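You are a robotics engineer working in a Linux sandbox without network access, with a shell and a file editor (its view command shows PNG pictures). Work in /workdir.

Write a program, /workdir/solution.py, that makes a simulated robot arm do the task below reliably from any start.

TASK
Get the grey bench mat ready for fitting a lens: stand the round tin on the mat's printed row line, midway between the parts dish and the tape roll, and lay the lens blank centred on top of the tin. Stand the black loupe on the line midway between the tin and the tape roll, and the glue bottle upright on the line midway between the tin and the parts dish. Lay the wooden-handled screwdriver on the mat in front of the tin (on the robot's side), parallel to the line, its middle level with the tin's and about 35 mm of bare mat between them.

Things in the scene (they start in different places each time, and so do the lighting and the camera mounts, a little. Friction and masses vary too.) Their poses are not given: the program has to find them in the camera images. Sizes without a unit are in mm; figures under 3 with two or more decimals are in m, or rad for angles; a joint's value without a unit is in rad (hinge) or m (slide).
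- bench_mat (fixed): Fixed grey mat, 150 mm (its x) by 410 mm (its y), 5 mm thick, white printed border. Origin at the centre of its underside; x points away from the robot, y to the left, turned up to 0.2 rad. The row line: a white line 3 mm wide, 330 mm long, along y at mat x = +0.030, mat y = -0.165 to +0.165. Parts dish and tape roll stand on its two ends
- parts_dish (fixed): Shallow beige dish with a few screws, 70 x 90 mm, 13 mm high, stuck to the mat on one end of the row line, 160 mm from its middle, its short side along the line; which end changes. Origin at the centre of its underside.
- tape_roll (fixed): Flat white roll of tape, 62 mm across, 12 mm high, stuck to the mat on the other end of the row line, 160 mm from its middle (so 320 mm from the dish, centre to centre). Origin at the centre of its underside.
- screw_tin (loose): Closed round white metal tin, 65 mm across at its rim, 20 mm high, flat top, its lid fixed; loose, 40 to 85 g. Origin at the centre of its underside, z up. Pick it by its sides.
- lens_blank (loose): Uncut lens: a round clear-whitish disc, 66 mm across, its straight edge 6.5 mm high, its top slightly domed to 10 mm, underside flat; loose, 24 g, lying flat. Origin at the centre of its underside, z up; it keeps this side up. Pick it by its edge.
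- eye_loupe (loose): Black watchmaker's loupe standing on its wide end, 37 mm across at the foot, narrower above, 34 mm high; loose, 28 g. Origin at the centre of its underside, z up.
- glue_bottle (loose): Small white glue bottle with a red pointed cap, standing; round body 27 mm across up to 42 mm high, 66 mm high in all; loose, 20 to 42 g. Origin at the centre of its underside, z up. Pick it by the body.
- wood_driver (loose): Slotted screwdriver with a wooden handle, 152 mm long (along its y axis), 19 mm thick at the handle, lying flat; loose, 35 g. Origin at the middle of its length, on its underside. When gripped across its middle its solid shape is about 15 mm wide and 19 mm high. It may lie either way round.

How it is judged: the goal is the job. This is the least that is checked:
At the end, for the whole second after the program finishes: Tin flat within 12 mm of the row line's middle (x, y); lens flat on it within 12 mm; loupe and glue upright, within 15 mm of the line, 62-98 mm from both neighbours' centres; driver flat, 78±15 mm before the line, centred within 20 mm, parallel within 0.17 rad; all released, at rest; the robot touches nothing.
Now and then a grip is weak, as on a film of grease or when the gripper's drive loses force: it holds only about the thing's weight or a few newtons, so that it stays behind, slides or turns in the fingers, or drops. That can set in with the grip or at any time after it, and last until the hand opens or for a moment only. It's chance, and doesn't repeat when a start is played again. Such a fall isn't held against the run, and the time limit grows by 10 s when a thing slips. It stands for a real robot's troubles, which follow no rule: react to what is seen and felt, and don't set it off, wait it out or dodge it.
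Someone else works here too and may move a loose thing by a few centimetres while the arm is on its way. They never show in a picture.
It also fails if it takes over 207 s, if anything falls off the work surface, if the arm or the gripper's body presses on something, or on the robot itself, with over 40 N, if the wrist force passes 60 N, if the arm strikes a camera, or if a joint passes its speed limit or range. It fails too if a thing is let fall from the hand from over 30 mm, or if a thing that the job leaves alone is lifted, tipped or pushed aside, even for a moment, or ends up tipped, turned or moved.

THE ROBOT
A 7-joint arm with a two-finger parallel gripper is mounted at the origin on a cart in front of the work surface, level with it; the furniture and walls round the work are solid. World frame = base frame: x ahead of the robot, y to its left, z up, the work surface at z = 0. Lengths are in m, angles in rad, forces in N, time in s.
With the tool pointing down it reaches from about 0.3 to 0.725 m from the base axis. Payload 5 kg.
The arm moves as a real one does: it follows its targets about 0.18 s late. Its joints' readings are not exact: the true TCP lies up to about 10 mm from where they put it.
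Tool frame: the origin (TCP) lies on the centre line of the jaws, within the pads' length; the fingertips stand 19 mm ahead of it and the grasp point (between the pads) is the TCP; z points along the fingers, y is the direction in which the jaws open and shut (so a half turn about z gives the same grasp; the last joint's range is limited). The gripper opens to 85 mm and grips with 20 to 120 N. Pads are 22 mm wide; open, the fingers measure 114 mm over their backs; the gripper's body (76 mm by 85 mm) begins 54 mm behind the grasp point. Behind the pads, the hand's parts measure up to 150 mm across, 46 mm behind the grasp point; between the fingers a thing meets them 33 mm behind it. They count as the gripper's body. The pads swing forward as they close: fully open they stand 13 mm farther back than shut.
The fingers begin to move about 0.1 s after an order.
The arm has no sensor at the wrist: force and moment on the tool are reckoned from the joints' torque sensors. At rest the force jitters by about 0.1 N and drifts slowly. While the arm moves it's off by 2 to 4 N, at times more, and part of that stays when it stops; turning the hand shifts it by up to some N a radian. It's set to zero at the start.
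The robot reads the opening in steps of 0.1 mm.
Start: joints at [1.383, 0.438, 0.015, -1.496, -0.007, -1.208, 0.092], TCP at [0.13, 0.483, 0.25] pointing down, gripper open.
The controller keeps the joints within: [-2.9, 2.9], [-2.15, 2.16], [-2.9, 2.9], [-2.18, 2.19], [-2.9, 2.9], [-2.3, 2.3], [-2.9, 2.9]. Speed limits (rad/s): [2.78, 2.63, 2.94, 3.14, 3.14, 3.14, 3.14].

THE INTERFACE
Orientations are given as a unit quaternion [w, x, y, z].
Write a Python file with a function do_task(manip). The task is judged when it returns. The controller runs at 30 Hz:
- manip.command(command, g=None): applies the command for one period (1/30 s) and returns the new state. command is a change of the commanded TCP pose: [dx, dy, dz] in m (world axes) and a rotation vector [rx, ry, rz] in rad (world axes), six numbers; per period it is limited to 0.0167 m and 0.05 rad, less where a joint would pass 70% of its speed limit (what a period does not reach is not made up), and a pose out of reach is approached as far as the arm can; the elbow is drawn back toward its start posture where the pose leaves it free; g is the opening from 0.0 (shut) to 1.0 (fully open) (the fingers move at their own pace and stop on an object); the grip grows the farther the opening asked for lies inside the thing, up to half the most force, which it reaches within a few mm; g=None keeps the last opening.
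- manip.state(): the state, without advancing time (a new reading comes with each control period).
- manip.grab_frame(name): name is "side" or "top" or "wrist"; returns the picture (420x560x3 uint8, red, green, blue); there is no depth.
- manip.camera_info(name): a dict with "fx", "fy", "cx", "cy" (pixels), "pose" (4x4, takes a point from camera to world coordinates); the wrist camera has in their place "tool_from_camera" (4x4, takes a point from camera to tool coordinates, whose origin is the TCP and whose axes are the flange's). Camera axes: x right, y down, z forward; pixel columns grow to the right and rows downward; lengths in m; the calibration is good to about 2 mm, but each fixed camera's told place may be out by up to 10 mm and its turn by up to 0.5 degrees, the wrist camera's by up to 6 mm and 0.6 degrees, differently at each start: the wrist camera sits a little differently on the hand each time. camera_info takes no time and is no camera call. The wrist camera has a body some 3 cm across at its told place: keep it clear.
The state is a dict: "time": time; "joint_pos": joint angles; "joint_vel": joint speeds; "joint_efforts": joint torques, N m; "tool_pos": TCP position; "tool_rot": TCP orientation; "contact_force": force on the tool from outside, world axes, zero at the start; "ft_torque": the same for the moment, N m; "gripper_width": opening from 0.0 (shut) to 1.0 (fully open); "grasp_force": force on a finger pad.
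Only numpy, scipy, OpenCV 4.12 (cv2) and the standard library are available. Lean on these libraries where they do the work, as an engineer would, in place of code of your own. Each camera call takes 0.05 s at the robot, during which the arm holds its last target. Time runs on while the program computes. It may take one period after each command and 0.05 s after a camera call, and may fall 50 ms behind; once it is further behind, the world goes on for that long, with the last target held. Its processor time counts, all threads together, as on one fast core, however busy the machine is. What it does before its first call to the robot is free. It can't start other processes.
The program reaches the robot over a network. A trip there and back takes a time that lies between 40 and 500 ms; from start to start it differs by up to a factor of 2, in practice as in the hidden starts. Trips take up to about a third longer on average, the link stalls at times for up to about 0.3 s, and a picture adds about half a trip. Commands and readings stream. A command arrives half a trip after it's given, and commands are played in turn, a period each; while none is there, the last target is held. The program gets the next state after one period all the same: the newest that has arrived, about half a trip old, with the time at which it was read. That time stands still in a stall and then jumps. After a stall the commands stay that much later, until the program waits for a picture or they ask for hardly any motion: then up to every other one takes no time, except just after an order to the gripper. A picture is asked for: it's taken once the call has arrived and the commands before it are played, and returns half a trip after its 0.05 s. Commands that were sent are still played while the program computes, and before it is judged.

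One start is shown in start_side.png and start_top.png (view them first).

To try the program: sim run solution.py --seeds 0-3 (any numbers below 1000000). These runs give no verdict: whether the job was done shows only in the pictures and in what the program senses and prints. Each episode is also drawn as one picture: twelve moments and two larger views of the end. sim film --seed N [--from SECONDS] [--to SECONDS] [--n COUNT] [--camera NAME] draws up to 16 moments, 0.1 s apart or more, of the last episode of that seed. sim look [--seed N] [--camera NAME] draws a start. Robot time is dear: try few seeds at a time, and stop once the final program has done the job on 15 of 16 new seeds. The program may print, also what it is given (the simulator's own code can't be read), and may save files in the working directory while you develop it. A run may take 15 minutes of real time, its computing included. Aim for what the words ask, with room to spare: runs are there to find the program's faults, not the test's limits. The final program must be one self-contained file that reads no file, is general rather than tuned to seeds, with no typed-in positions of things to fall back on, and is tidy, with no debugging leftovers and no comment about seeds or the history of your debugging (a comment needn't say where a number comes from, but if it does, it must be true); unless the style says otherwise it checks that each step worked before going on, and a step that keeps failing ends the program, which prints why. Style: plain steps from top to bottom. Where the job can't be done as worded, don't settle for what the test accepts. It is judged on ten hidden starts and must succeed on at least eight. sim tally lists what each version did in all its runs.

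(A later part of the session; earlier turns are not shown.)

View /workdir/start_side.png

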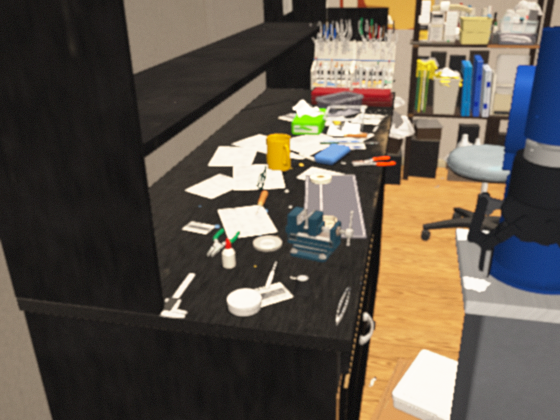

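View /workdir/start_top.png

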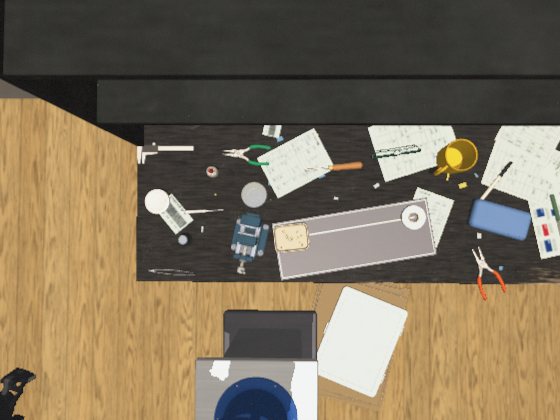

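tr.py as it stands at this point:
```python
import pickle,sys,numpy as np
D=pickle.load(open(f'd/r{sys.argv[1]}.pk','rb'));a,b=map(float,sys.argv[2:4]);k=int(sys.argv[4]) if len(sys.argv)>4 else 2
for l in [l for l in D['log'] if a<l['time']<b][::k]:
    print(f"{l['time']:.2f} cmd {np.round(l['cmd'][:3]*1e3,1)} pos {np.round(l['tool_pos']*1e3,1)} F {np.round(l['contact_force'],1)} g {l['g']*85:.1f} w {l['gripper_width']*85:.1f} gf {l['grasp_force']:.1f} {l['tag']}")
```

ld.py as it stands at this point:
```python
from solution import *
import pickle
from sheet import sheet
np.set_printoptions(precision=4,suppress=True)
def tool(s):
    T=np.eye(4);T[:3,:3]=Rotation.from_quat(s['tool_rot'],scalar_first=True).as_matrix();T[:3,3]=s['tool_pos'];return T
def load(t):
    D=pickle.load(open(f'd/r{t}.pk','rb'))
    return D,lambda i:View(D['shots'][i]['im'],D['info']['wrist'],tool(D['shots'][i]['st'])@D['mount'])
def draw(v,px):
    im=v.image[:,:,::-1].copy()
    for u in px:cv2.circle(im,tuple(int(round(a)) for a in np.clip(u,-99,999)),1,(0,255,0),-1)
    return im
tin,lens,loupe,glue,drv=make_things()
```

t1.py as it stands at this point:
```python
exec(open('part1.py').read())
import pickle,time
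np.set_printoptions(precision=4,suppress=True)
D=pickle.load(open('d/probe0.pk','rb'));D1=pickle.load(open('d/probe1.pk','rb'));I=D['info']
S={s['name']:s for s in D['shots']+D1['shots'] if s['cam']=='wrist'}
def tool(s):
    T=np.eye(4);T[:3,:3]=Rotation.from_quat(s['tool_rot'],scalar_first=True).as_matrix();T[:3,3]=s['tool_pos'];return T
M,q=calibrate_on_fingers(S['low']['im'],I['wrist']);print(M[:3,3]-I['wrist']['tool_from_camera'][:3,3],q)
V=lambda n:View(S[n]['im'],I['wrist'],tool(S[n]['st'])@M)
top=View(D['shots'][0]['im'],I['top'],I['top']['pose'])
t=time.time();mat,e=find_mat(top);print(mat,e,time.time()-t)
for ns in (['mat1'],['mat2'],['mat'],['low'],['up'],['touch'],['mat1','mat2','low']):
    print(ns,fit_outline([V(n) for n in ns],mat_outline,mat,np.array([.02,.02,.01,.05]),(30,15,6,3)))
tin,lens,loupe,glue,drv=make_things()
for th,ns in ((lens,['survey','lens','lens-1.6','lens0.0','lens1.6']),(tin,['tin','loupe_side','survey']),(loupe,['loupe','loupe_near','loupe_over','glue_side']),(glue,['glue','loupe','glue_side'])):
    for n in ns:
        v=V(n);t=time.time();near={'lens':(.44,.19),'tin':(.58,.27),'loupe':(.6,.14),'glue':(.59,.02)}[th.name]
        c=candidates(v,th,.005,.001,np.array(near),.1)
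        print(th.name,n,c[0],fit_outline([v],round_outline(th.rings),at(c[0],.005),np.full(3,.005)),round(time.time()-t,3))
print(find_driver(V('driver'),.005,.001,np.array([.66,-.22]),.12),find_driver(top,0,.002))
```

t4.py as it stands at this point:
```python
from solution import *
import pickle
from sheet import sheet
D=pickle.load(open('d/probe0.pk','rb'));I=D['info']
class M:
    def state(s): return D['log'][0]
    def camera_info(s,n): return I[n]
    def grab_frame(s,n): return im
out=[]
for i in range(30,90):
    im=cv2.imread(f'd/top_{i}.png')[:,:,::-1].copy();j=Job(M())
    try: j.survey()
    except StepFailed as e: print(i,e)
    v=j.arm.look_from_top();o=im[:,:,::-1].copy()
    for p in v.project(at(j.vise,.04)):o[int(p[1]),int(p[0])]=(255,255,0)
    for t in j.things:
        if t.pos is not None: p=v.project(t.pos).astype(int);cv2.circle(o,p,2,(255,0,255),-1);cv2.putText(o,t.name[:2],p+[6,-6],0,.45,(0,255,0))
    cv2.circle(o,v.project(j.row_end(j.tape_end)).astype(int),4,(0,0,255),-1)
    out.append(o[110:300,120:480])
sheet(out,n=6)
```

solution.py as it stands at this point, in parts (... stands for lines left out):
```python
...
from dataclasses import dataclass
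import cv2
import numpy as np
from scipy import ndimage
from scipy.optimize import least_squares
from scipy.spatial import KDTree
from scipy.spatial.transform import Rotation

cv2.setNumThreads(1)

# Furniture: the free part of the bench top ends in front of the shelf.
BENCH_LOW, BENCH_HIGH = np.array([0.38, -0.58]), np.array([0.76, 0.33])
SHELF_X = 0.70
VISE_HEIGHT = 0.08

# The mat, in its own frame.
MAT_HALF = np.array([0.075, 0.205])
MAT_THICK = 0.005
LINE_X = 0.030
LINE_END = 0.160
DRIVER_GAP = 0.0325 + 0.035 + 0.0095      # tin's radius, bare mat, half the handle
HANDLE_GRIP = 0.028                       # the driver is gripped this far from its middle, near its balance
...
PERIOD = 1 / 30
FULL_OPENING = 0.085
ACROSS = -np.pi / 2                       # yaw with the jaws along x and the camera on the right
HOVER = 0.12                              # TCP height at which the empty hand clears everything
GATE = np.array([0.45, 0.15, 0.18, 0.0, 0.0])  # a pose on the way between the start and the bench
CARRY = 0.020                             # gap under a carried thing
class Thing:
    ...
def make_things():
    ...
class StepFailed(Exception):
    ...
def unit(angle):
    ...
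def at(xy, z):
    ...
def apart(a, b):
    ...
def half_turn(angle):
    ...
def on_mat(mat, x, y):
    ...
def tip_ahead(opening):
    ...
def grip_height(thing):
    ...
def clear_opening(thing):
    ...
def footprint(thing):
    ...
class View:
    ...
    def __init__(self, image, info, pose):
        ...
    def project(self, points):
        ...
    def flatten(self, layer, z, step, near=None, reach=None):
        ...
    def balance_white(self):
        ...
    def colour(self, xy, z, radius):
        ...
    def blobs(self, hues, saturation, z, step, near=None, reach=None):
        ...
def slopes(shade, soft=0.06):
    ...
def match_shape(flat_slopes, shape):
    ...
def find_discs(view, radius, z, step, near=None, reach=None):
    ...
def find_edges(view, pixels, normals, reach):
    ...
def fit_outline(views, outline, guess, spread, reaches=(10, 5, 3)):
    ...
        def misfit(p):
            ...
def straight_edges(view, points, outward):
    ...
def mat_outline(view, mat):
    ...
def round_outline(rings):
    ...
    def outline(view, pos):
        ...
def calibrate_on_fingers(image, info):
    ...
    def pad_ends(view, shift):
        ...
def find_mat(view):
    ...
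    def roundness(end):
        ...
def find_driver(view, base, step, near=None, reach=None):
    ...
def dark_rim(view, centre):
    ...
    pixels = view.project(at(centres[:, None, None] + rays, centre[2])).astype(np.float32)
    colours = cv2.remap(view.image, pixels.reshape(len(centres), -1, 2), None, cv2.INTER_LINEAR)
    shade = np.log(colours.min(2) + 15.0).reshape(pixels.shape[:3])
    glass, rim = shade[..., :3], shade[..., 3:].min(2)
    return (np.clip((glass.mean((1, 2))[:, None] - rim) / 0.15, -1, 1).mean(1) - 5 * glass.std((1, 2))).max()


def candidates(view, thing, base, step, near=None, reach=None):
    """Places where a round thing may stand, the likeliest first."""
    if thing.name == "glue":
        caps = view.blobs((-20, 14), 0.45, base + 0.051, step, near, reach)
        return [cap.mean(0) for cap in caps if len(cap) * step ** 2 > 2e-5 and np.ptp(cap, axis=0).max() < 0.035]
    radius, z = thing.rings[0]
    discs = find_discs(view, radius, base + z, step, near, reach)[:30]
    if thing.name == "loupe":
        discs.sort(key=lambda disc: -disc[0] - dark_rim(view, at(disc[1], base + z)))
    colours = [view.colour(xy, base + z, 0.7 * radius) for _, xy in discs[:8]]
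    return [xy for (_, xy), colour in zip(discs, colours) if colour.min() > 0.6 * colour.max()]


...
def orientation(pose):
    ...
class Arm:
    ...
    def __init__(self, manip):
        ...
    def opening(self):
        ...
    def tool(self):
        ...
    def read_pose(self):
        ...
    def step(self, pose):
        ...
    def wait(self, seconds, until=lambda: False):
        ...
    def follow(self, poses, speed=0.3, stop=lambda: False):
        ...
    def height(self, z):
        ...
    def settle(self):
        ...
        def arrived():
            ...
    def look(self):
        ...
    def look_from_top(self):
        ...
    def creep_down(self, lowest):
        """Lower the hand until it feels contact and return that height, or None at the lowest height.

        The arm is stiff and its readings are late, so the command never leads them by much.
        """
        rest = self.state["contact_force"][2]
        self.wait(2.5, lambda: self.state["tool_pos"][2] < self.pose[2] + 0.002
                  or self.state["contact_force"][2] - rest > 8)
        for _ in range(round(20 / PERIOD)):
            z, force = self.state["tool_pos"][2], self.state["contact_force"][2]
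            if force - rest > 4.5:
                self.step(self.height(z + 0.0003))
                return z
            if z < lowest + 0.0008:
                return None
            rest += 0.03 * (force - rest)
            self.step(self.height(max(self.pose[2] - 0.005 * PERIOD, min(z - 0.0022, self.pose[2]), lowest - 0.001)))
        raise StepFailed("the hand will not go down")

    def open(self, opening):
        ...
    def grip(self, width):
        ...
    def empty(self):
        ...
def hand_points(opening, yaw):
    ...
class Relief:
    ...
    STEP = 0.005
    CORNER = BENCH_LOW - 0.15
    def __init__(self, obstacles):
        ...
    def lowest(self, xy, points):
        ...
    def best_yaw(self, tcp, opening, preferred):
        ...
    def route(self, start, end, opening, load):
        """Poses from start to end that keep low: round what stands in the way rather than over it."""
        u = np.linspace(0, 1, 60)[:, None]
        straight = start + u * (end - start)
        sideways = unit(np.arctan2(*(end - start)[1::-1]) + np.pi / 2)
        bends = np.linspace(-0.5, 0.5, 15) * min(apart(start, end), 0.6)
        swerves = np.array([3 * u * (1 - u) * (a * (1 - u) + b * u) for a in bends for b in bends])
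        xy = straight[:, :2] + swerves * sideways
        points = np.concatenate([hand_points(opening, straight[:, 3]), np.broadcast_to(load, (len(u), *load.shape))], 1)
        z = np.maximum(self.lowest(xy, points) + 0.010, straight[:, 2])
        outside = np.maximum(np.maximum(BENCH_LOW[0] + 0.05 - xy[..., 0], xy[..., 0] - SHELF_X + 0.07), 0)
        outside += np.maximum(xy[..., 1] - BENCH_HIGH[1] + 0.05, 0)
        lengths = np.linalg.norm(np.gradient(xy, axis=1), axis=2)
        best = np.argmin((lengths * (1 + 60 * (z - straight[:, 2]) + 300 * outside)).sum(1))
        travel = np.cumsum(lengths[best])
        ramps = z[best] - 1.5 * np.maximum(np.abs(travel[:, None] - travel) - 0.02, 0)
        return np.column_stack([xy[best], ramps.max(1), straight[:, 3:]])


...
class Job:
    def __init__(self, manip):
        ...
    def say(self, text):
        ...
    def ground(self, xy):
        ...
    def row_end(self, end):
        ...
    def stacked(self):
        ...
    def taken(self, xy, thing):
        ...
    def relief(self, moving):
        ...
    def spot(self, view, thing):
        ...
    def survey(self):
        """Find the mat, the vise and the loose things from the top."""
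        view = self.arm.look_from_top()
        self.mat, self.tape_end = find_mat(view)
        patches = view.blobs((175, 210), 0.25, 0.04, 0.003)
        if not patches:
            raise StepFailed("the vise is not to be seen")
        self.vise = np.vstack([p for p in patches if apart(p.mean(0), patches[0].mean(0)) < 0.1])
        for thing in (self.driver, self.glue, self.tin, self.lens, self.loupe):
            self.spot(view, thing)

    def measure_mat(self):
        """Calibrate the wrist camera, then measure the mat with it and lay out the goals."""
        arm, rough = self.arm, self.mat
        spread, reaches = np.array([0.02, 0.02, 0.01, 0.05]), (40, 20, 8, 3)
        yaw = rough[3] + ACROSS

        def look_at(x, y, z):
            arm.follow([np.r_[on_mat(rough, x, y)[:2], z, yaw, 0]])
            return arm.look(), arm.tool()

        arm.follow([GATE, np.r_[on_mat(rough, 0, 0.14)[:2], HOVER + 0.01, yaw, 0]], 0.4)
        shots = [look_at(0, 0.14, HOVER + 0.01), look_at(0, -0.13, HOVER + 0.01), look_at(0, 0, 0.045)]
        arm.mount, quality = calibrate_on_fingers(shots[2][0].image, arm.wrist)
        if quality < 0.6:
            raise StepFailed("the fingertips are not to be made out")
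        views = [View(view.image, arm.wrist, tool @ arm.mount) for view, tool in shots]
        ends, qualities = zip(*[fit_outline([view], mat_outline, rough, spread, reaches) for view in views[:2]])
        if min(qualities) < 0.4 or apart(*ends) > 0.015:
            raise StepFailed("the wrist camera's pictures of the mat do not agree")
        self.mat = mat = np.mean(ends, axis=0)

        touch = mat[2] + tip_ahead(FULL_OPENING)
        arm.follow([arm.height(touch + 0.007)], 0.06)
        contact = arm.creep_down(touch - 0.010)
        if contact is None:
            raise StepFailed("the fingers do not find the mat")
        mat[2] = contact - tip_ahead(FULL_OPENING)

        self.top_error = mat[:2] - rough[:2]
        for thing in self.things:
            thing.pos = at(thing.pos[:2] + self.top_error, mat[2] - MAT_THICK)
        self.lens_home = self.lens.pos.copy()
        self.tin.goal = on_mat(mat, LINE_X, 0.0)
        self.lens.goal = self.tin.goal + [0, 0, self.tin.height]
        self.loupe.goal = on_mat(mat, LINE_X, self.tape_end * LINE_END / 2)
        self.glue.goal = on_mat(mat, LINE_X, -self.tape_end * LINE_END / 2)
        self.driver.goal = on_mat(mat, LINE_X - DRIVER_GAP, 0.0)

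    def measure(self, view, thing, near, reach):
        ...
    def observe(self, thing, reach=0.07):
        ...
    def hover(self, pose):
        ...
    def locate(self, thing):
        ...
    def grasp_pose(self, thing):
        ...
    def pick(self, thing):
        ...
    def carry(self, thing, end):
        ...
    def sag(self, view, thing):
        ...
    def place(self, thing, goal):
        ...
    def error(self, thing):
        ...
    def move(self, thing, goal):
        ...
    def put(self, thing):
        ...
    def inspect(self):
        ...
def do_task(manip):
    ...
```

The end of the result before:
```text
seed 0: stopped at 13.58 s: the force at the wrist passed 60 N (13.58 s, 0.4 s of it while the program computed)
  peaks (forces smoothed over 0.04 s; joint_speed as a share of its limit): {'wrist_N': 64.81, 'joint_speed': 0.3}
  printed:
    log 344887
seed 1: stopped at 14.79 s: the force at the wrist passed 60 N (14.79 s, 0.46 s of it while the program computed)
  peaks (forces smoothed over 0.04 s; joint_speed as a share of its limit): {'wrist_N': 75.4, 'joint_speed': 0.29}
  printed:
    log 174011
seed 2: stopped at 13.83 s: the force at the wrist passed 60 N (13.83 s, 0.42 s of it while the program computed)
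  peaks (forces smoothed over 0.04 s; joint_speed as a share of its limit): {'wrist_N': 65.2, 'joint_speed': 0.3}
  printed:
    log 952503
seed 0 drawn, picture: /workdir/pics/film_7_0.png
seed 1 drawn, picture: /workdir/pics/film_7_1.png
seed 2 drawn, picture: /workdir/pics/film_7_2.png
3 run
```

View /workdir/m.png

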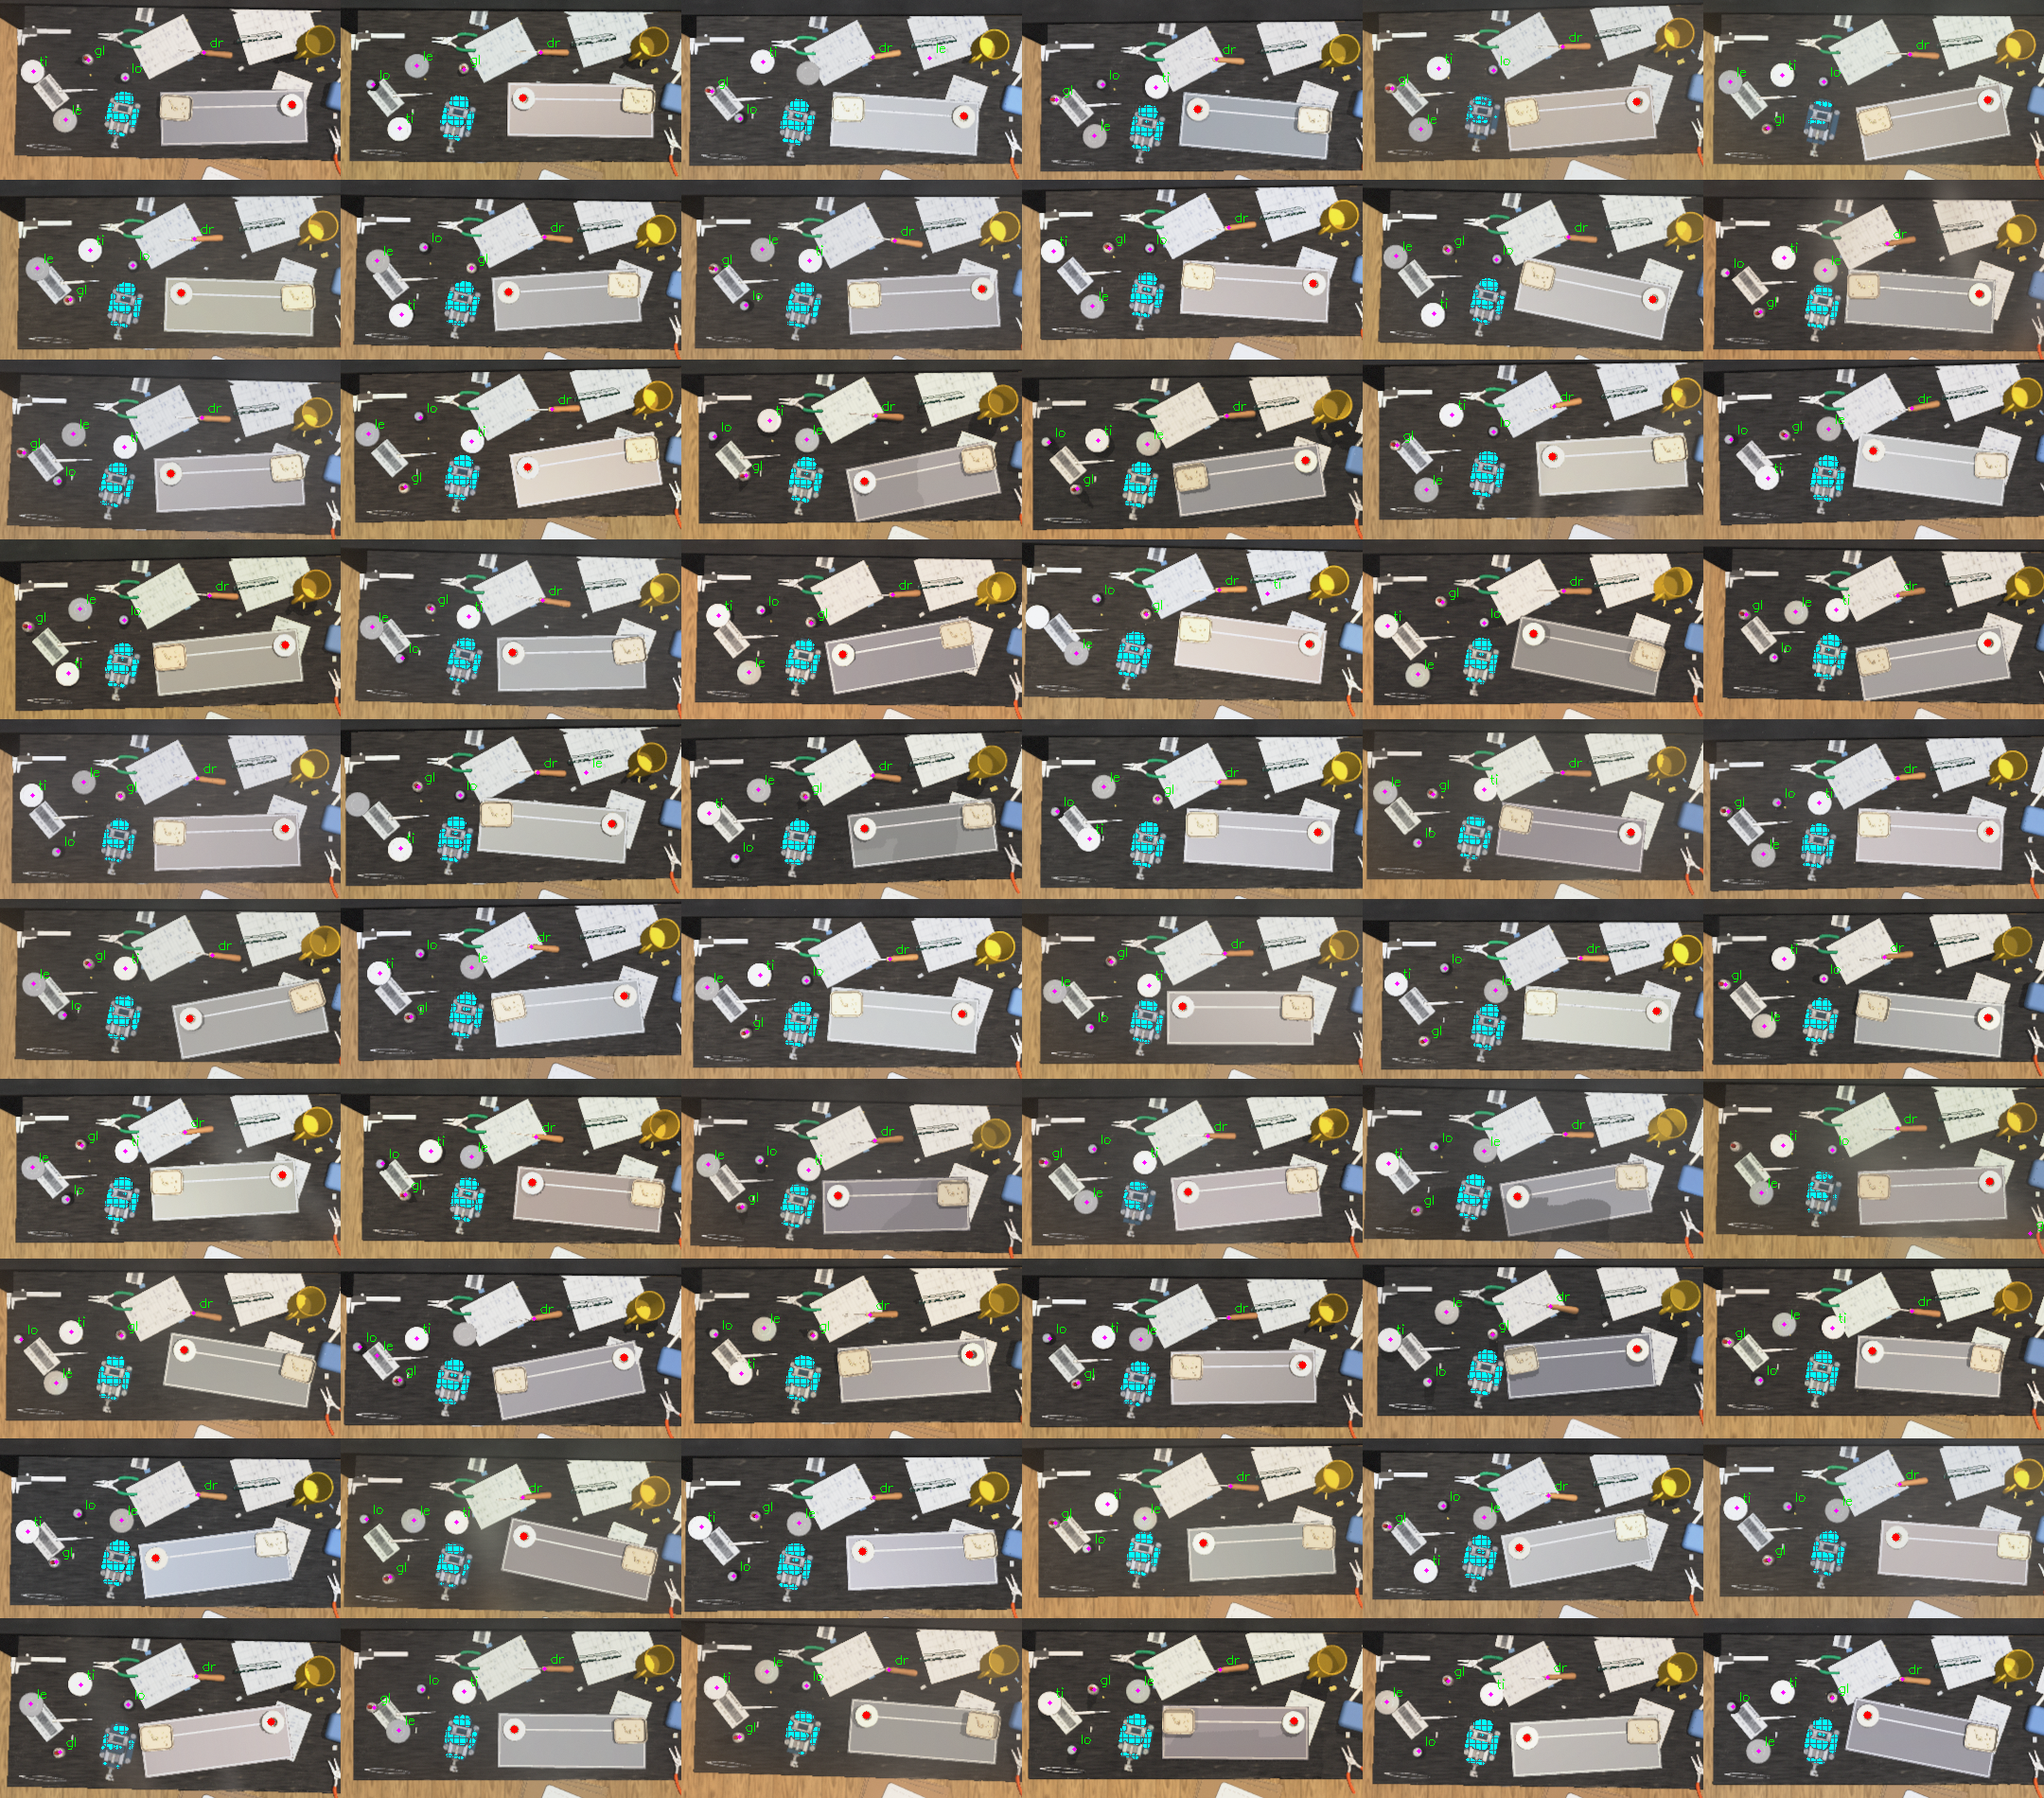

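```bash
cd /workdir; python3 tr.py 344887 11 14 2; python3 tr.py 174011 13.3 15 2
```

```text
11.02 cmd [ 489.1 -304.7   20.8] pos [ 489.3 -304.4   27.2] F [-1.5 -8.  -0.4] g 85.0 w 85.0 gf 0.0 wait<creep_down
11.09 cmd [ 489.1 -304.7   20.8] pos [ 488.9 -304.2   24. ] F [-2.2 -8.1 -0.3] g 85.0 w 85.0 gf 0.0 wait<creep_down
11.16 cmd [ 489.1 -304.7   20.8] pos [ 488.8 -304.2   22.5] F [-2.4 -7.9 -0.8] g 85.0 w 85.0 gf 0.0 wait<creep_down
11.22 cmd [ 489.1 -304.7   20.6] pos [ 489.  -304.3   21.9] F [-2.4 -8.1 -0.6] g 85.0 w 85.0 gf 0.0 creep_down<g
11.28 cmd [ 489.1 -304.7   20.3] pos [ 489.2 -304.4   21.7] F [-2.8 -8.1 -0.7] g 85.0 w 85.0 gf 0.0 creep_down<g
11.34 cmd [ 489.1 -304.7   20. ] pos [ 489.2 -304.4   21.6] F [-3.  -7.9 -0.7] g 85.0 w 85.0 gf 0.0 creep_down<g
11.41 cmd [ 489.1 -304.7   19.6] pos [ 489.2 -304.4   21.4] F [-2.8 -7.9 -0.6] g 85.0 w 85.0 gf 0.0 creep_down<g
11.49 cmd [ 489.1 -304.7   19.3] pos [ 489.2 -304.4   21.2] F [-2.8 -7.8 -0.7] g 85.0 w 85.0 gf 0.0 creep_down<g
11.56 cmd [ 489.1 -304.7   19. ] pos [ 489.1 -304.3   21. ] F [-2.6 -7.6 -0.5] g 85.0 w 85.0 gf 0.0 creep_down<g
11.62 cmd [ 489.1 -304.7   18.8] pos [ 489.1 -304.3   20.9] F [-2.5 -7.6 -0.3] g 85.0 w 85.0 gf 0.0 creep_down<g
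11.68 cmd [ 489.1 -304.7   18.7] pos [ 489.1 -304.4   20.7] F [-2.3 -7.7 -0.2] g 85.0 w 85.0 gf 0.0 creep_down<g
11.77 cmd [ 489.1 -304.7   18.5] pos [ 489.2 -304.4   20.5] F [-2.1 -7.8 -0.2] g 85.0 w 85.0 gf 0.0 creep_down<g
11.82 cmd [ 489.1 -304.7   18.3] pos [ 489.3 -304.4   20.4] F [-1.8 -7.6 -0.3] g 85.0 w 85.0 gf 0.0 creep_down<g
11.89 cmd [ 489.1 -304.7   18.2] pos [ 489.3 -304.5   20.2] F [-1.4 -7.8 -0.4] g 85.0 w 85.0 gf 0.0 creep_down<g
11.96 cmd [ 489.1 -304.7   18. ] pos [ 489.4 -304.5   20.1] F [-1.1 -7.6 -0.4] g 85.0 w 85.0 gf 0.0 creep_down<g
12.03 cmd [ 489.1 -304.7   17.9] pos [ 489.4 -304.5   19.9] F [-1.4 -8.1 -0.6] g 85.0 w 85.0 gf 0.0 creep_down<g
12.07 cmd [ 489.1 -304.7   17.7] pos [ 489.5 -304.5   19.8] F [-1.3 -7.8 -0.6] g 85.0 w 85.0 gf 0.0 creep_down<g
12.16 cmd [ 489.1 -304.7   17.6] pos [ 489.5 -304.5   19.7] F [-1.3 -7.7 -0.4] g 85.0 w 85.0 gf 0.0 creep_down<g
12.23 cmd [ 489.1 -304.7   17.5] pos [ 489.5 -304.6   19.5] F [-1.4 -7.7 -0.4] g 85.0 w 85.0 gf 0.0 creep_down<g
12.27 cmd [ 489.1 -304.7   17.3] pos [ 489.5 -304.6   19.4] F [-1.8 -7.5 -0.6] g 85.0 w 85.0 gf 0.0 creep_down<g
12.37 cmd [ 489.1 -304.7   17.2] pos [ 489.5 -304.5   19.1] F [-1.9 -7.3  0.3] g 85.0 w 85.0 gf 0.0 creep_down<g
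12.41 cmd [ 489.1 -304.7   17. ] pos [ 489.4 -304.5   18.8] F [-2.2 -7.5 -0.5] g 85.0 w 85.0 gf 0.0 creep_down<g
12.48 cmd [ 489.1 -304.7   16.7] pos [ 489.1 -304.4   18.2] F [-0.9 -7.6  0.1] g 85.0 w 85.0 gf 0.0 creep_down<g
12.56 cmd [ 489.1 -304.7   16.4] pos [ 489.  -304.3   17.8] F [-1.1 -7.4 -0. ] g 85.0 w 85.0 gf 0.0 creep_down<g
12.62 cmd [ 489.1 -304.7   16. ] pos [ 489.1 -304.3   17.7] F [-1.  -7.4  0.1] g 85.0 w 85.0 gf 0.0 creep_down<g
12.68 cmd [ 489.1 -304.7   15.7] pos [ 489.1 -304.3   17.6] F [-1.  -7.4 -0. ] g 85.0 w 85.0 gf 0.0 creep_down<g
12.76 cmd [ 489.1 -304.7   15.4] pos [ 489.1 -304.3   17.5] F [-1.  -7.1  0.2] g 85.0 w 85.0 gf 0.0 creep_down<g
12.82 cmd [ 489.1 -304.7   15.3] pos [ 489.1 -304.4   17.4] F [-0.7 -7.   0.1] g 85.0 w 85.0 gf 0.0 creep_down<g
12.88 cmd [ 489.1 -304.7   15.2] pos [ 489.2 -304.4   17.3] F [-0.8 -7.4  0.2] g 85.0 w 85.0 gf 0.0 creep_down<g
12.97 cmd [ 489.1 -304.7   15.1] pos [ 489.3 -304.5   17.2] F [-0.9 -7.8  0.4] g 85.0 w 85.0 gf 0.0 creep_down<g
13.03 cmd [ 489.1 -304.7   15. ] pos [ 489.4 -304.5   17.1] F [-0.9 -7.8  0.4] g 85.0 w 85.0 gf 0.0 creep_down<g
13.09 cmd [ 489.1 -304.7   14.9] pos [ 489.5 -304.6   16.9] F [-0.8 -7.3  3.5] g 85.0 w 85.0 gf 1.6 creep_down<g
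13.14 cmd [ 489.1 -304.7   14.7] pos [ 489.5 -304.6   16.7] F [-3.3 -3.6 24. ] g 85.0 w 85.0 gf 11.8 creep_down<g
13.19 cmd [ 489.1 -304.7   17.2] pos [ 489.5 -304.6   16.7] F [-4.6 -2.2 28. ] g 45.0 w 85.0 gf 13.7 follow<hover
13.29 cmd [ 489.1 -304.7   18.6] pos [ 489.5 -304.7   16.7] F [-7.1 -1.3 30.9] g 45.0 w 85.0 gf 15.3 follow<hover
13.36 cmd [ 489.1 -304.7   22.4] pos [ 489.6 -304.7   16.6] F [-9.6  0.2 34.5] g 45.0 w 85.0 gf 17.0 follow<hover
13.43 cmd [ 489.1 -304.7   29.4] pos [ 489.6 -304.7   16.6] F [-11.4   1.9  37.2] g 45.0 w 85.0 gf 18.4 follow<hover
13.32 cmd [ 477.4 -250.7   17.1] pos [ 477.3 -250.3   18.6] F [-3.5  4.5  1.3] g 85.0 w 85.0 gf 0.0 creep_down<g
13.38 cmd [ 477.4 -250.7   16.7] pos [ 477.3 -250.3   18.4] F [-3.4  4.2  1.5] g 85.0 w 85.0 gf 0.0 creep_down<g
13.46 cmd [ 477.4 -250.7   16.4] pos [ 477.3 -250.4   18.4] F [-3.3  4.4  1.7] g 85.0 w 85.0 gf 0.0 creep_down<g
13.53 cmd [ 477.4 -250.7   16.2] pos [ 477.4 -250.4   18.3] F [-3.2  4.4  1.6] g 85.0 w 85.0 gf 0.0 creep_down<g
13.57 cmd [ 477.4 -250.7   16.1] pos [ 477.4 -250.4   18.2] F [-3.4  4.3  1.5] g 85.0 w 85.0 gf 0.0 creep_down<g
13.60 cmd [ 477.4 -250.7   16. ] pos [ 477.4 -250.4   18.2] F [-3.3  4.3  1.5] g 85.0 w 85.0 gf 0.0 creep_down<g
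13.72 cmd [ 477.4 -250.7   16. ] pos [ 477.4 -250.4   18.1] F [-3.5  4.5  1.3] g 85.0 w 85.0 gf 0.0 creep_down<g
13.78 cmd [ 477.4 -250.7   15.9] pos [ 477.5 -250.4   18. ] F [-3.1  4.6  0.8] g 85.0 w 85.0 gf 0.0 creep_down<g
13.86 cmd [ 477.4 -250.7   15.8] pos [ 477.6 -250.5   17.9] F [-3.3  4.8  0.7] g 85.0 w 85.0 gf 0.0 creep_down<g
13.90 cmd [ 477.4 -250.7   15.7] pos [ 477.7 -250.5   17.8] F [-3.6  4.9  0.5] g 85.0 w 85.0 gf 0.0 creep_down<g
13.98 cmd [ 477.4 -250.7   15.6] pos [ 477.8 -250.6   17.7] F [-3.5  4.7  0.7] g 85.0 w 85.0 gf 0.0 creep_down<g
14.05 cmd [ 477.4 -250.7   15.5] pos [ 477.7 -250.5   17.3] F [-3.4  4.6  0.9] g 85.0 w 85.0 gf 0.0 creep_down<g
14.10 cmd [ 477.4 -250.7   15.2] pos [ 477.6 -250.5   16.9] F [-3.7  4.6  0.6] g 85.0 w 85.0 gf 0.0 creep_down<g
14.17 cmd [ 477.4 -250.7   14.8] pos [ 477.4 -250.4   16.5] F [-3.1  4.5  1.8] g 85.0 w 85.0 gf 0.5 creep_down<g
14.26 cmd [ 477.4 -250.7   14.5] pos [ 477.4 -250.4   16.4] F [-5.2  6.3  8.9] g 85.0 w 85.0 gf 4.0 creep_down<g
14.32 cmd [ 477.4 -250.7   16.9] pos [ 477.5 -250.5   16.4] F [-6.5  6.9 10.8] g 45.0 w 85.0 gf 5.0 follow<hover
14.36 cmd [ 477.4 -250.7   18.2] pos [ 477.5 -250.5   16.4] F [-7.3  7.3 12.1] g 45.0 w 85.0 gf 5.7 follow<hover
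14.46 cmd [ 477.4 -250.7   22.1] pos [ 477.5 -250.5   16.4] F [-9.6  8.8 15.5] g 45.0 w 85.0 gf 7.5 follow<hover
14.53 cmd [ 477.4 -250.7   29. ] pos [ 477.5 -250.5   16.3] F [-6.7  8.2 20.6] g 45.0 w 85.0 gf 10.1 follow<hover
14.59 cmd [ 477.4 -250.7   39. ] pos [ 477.5 -250.5   16.3] F [-7.1  9.3 24.1] g 45.0 w 85.0 gf 11.8 follow<hover
```

```bash
cd /workdir; cat > ed.py <<'E'
s=open('solution.py').read()
def rep(a,b):
    global s
    assert s.count(a)==1,(s.count(a),a)
    s=s.replace(a,b)
def between(a,b,new):
    global s
    i=s.index(a);j=s.index(b,i) if b else len(s);s=s[:i]+new+s[j:]
def save(): open('solution.py','w').write(s); open('dev.py','w').write(s+open('wrap.py').read())
E
python3 - <<'E'
exec(open('ed.py').read())
rep("self.height(z + 0.0003)","self.height(z + 0.001)")
rep("z - 0.0022","z - 0.002")
rep('''        mat[2] = contact - tip_ahead(FULL_OPENING)
''','''        mat[2] = contact - tip_ahead(FULL_OPENING)
        arm.follow([arm.height(mat[2] + HOVER)], 0.2)
''')
rep("np.array([0.38, -0.58]), np.array([0.76, 0.33])","np.array([0.38, -0.54]), np.array([0.76, 0.36])")
rep("xy[..., 1] - BENCH_HIGH[1] + 0.05","xy[..., 1] - BENCH_HIGH[1] + 0.08")
rep("view.blobs((-20, 14), 0.45,","view.blobs((-20, 14), 0.36,")
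rep("view.blobs((175, 210), 0.25,","view.blobs((172, 214), 0.22,")
rep('''def candidates(''','''def round_edge(view, centre, radius):
    """The share of a circle along which there is an edge, whichever side of it is the brighter."""
    spokes = unit(np.arange(40) * np.pi / 20)
    steps = radius + np.arange(-3, 4) * 0.0015
    pixels = view.project(at(centre[:2] + spokes[:, None] * steps[:, None], centre[2])).astype(np.float32)
    shade = cv2.remap(view.shade, pixels, None, cv2.INTER_LINEAR)
    crossing = np.abs(shade[:, 5] - shade[:, 1])
    return np.minimum(crossing / 0.12, 1).mean() - 2 * shade[:, 0].std()


def candidates(''')
rep('''    colours = [view.colour(xy''','''    else:
        discs.sort(key=lambda disc: -disc[0] - round_edge(view, at(disc[1], base + z), radius))
    colours = [view.colour(xy''')
save()
E
cat > t7.py <<'E'
from ld import *
I=pickle.load(open('d/probe0.pk','rb'))['info']['top'];out=[]
for i in range(90):
    v=View(cv2.imread(f'd/top_{i}.png')[:,:,::-1].copy(),I,I['pose']);v.balance_white();mat,e=find_mat(v)
    row=[];C=[(s,round_edge(v,at(xy,.0065),.033),xy) for s,xy in find_discs(v,.033,.0065,.002)[:30] if min(apart(xy,on_mat(mat,.03,np.array([.16,-.16]))))>.022]
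    C.sort(key=lambda c:-c[0]-c[1])
    caps=candidates(v,glue,0,.002)
    if len(caps)!=1: print(i,caps)
    if C[1][0]+C[1][1]-C[2][0]-C[2][1]>.4: continue
    for s,r,xy in C[:4]:
        f,g=v.flatten(v.image,.01,.0005,xy,.05);f=cv2.resize(f,(80,80))[:,:,::-1].copy()
        f=np.vstack([f,np.zeros((40,80,3),'u1')])
        cv2.putText(f,f'{s:.2f}',(0,91),0,.4,(0,255,0));cv2.putText(f,f'{r:.2f}',(0,104),0,.4,(0,255,255));cv2.putText(f,f'{i}',(0,117),0,.4,(255,255,0));row.append(f)
    out.append(np.hstack(row+[np.zeros((120,20,3),'u1')]))
sheet(out,n=4)
E
python3 t7.py; sim run dev.py --seeds 0
```

View /workdir/m.png

```text
71 [array([0.6284, 0.2716]), array([ 0.3916, -0.537 ])]
seed 0: ran (142.13 s, 0.92 s of it while the program computed)
  peaks (forces smoothed over 0.04 s; joint_speed as a share of its limit): {'wrist_N': 48.46, 'joint_speed': 0.35}
  printed:
      32.6 s  the driver is in place
      55.7 s  the glue is in place
      66.6 s  the loupe slipped from the fingers
      88.1 s  the loupe is in place
     111.0 s  the tin is in place
     137.2 s  the lens is in place
     140.5 s  done: everything is in place
    log 344887
seed 0 drawn, picture: /workdir/pics/film_8_0.png
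1 run
```

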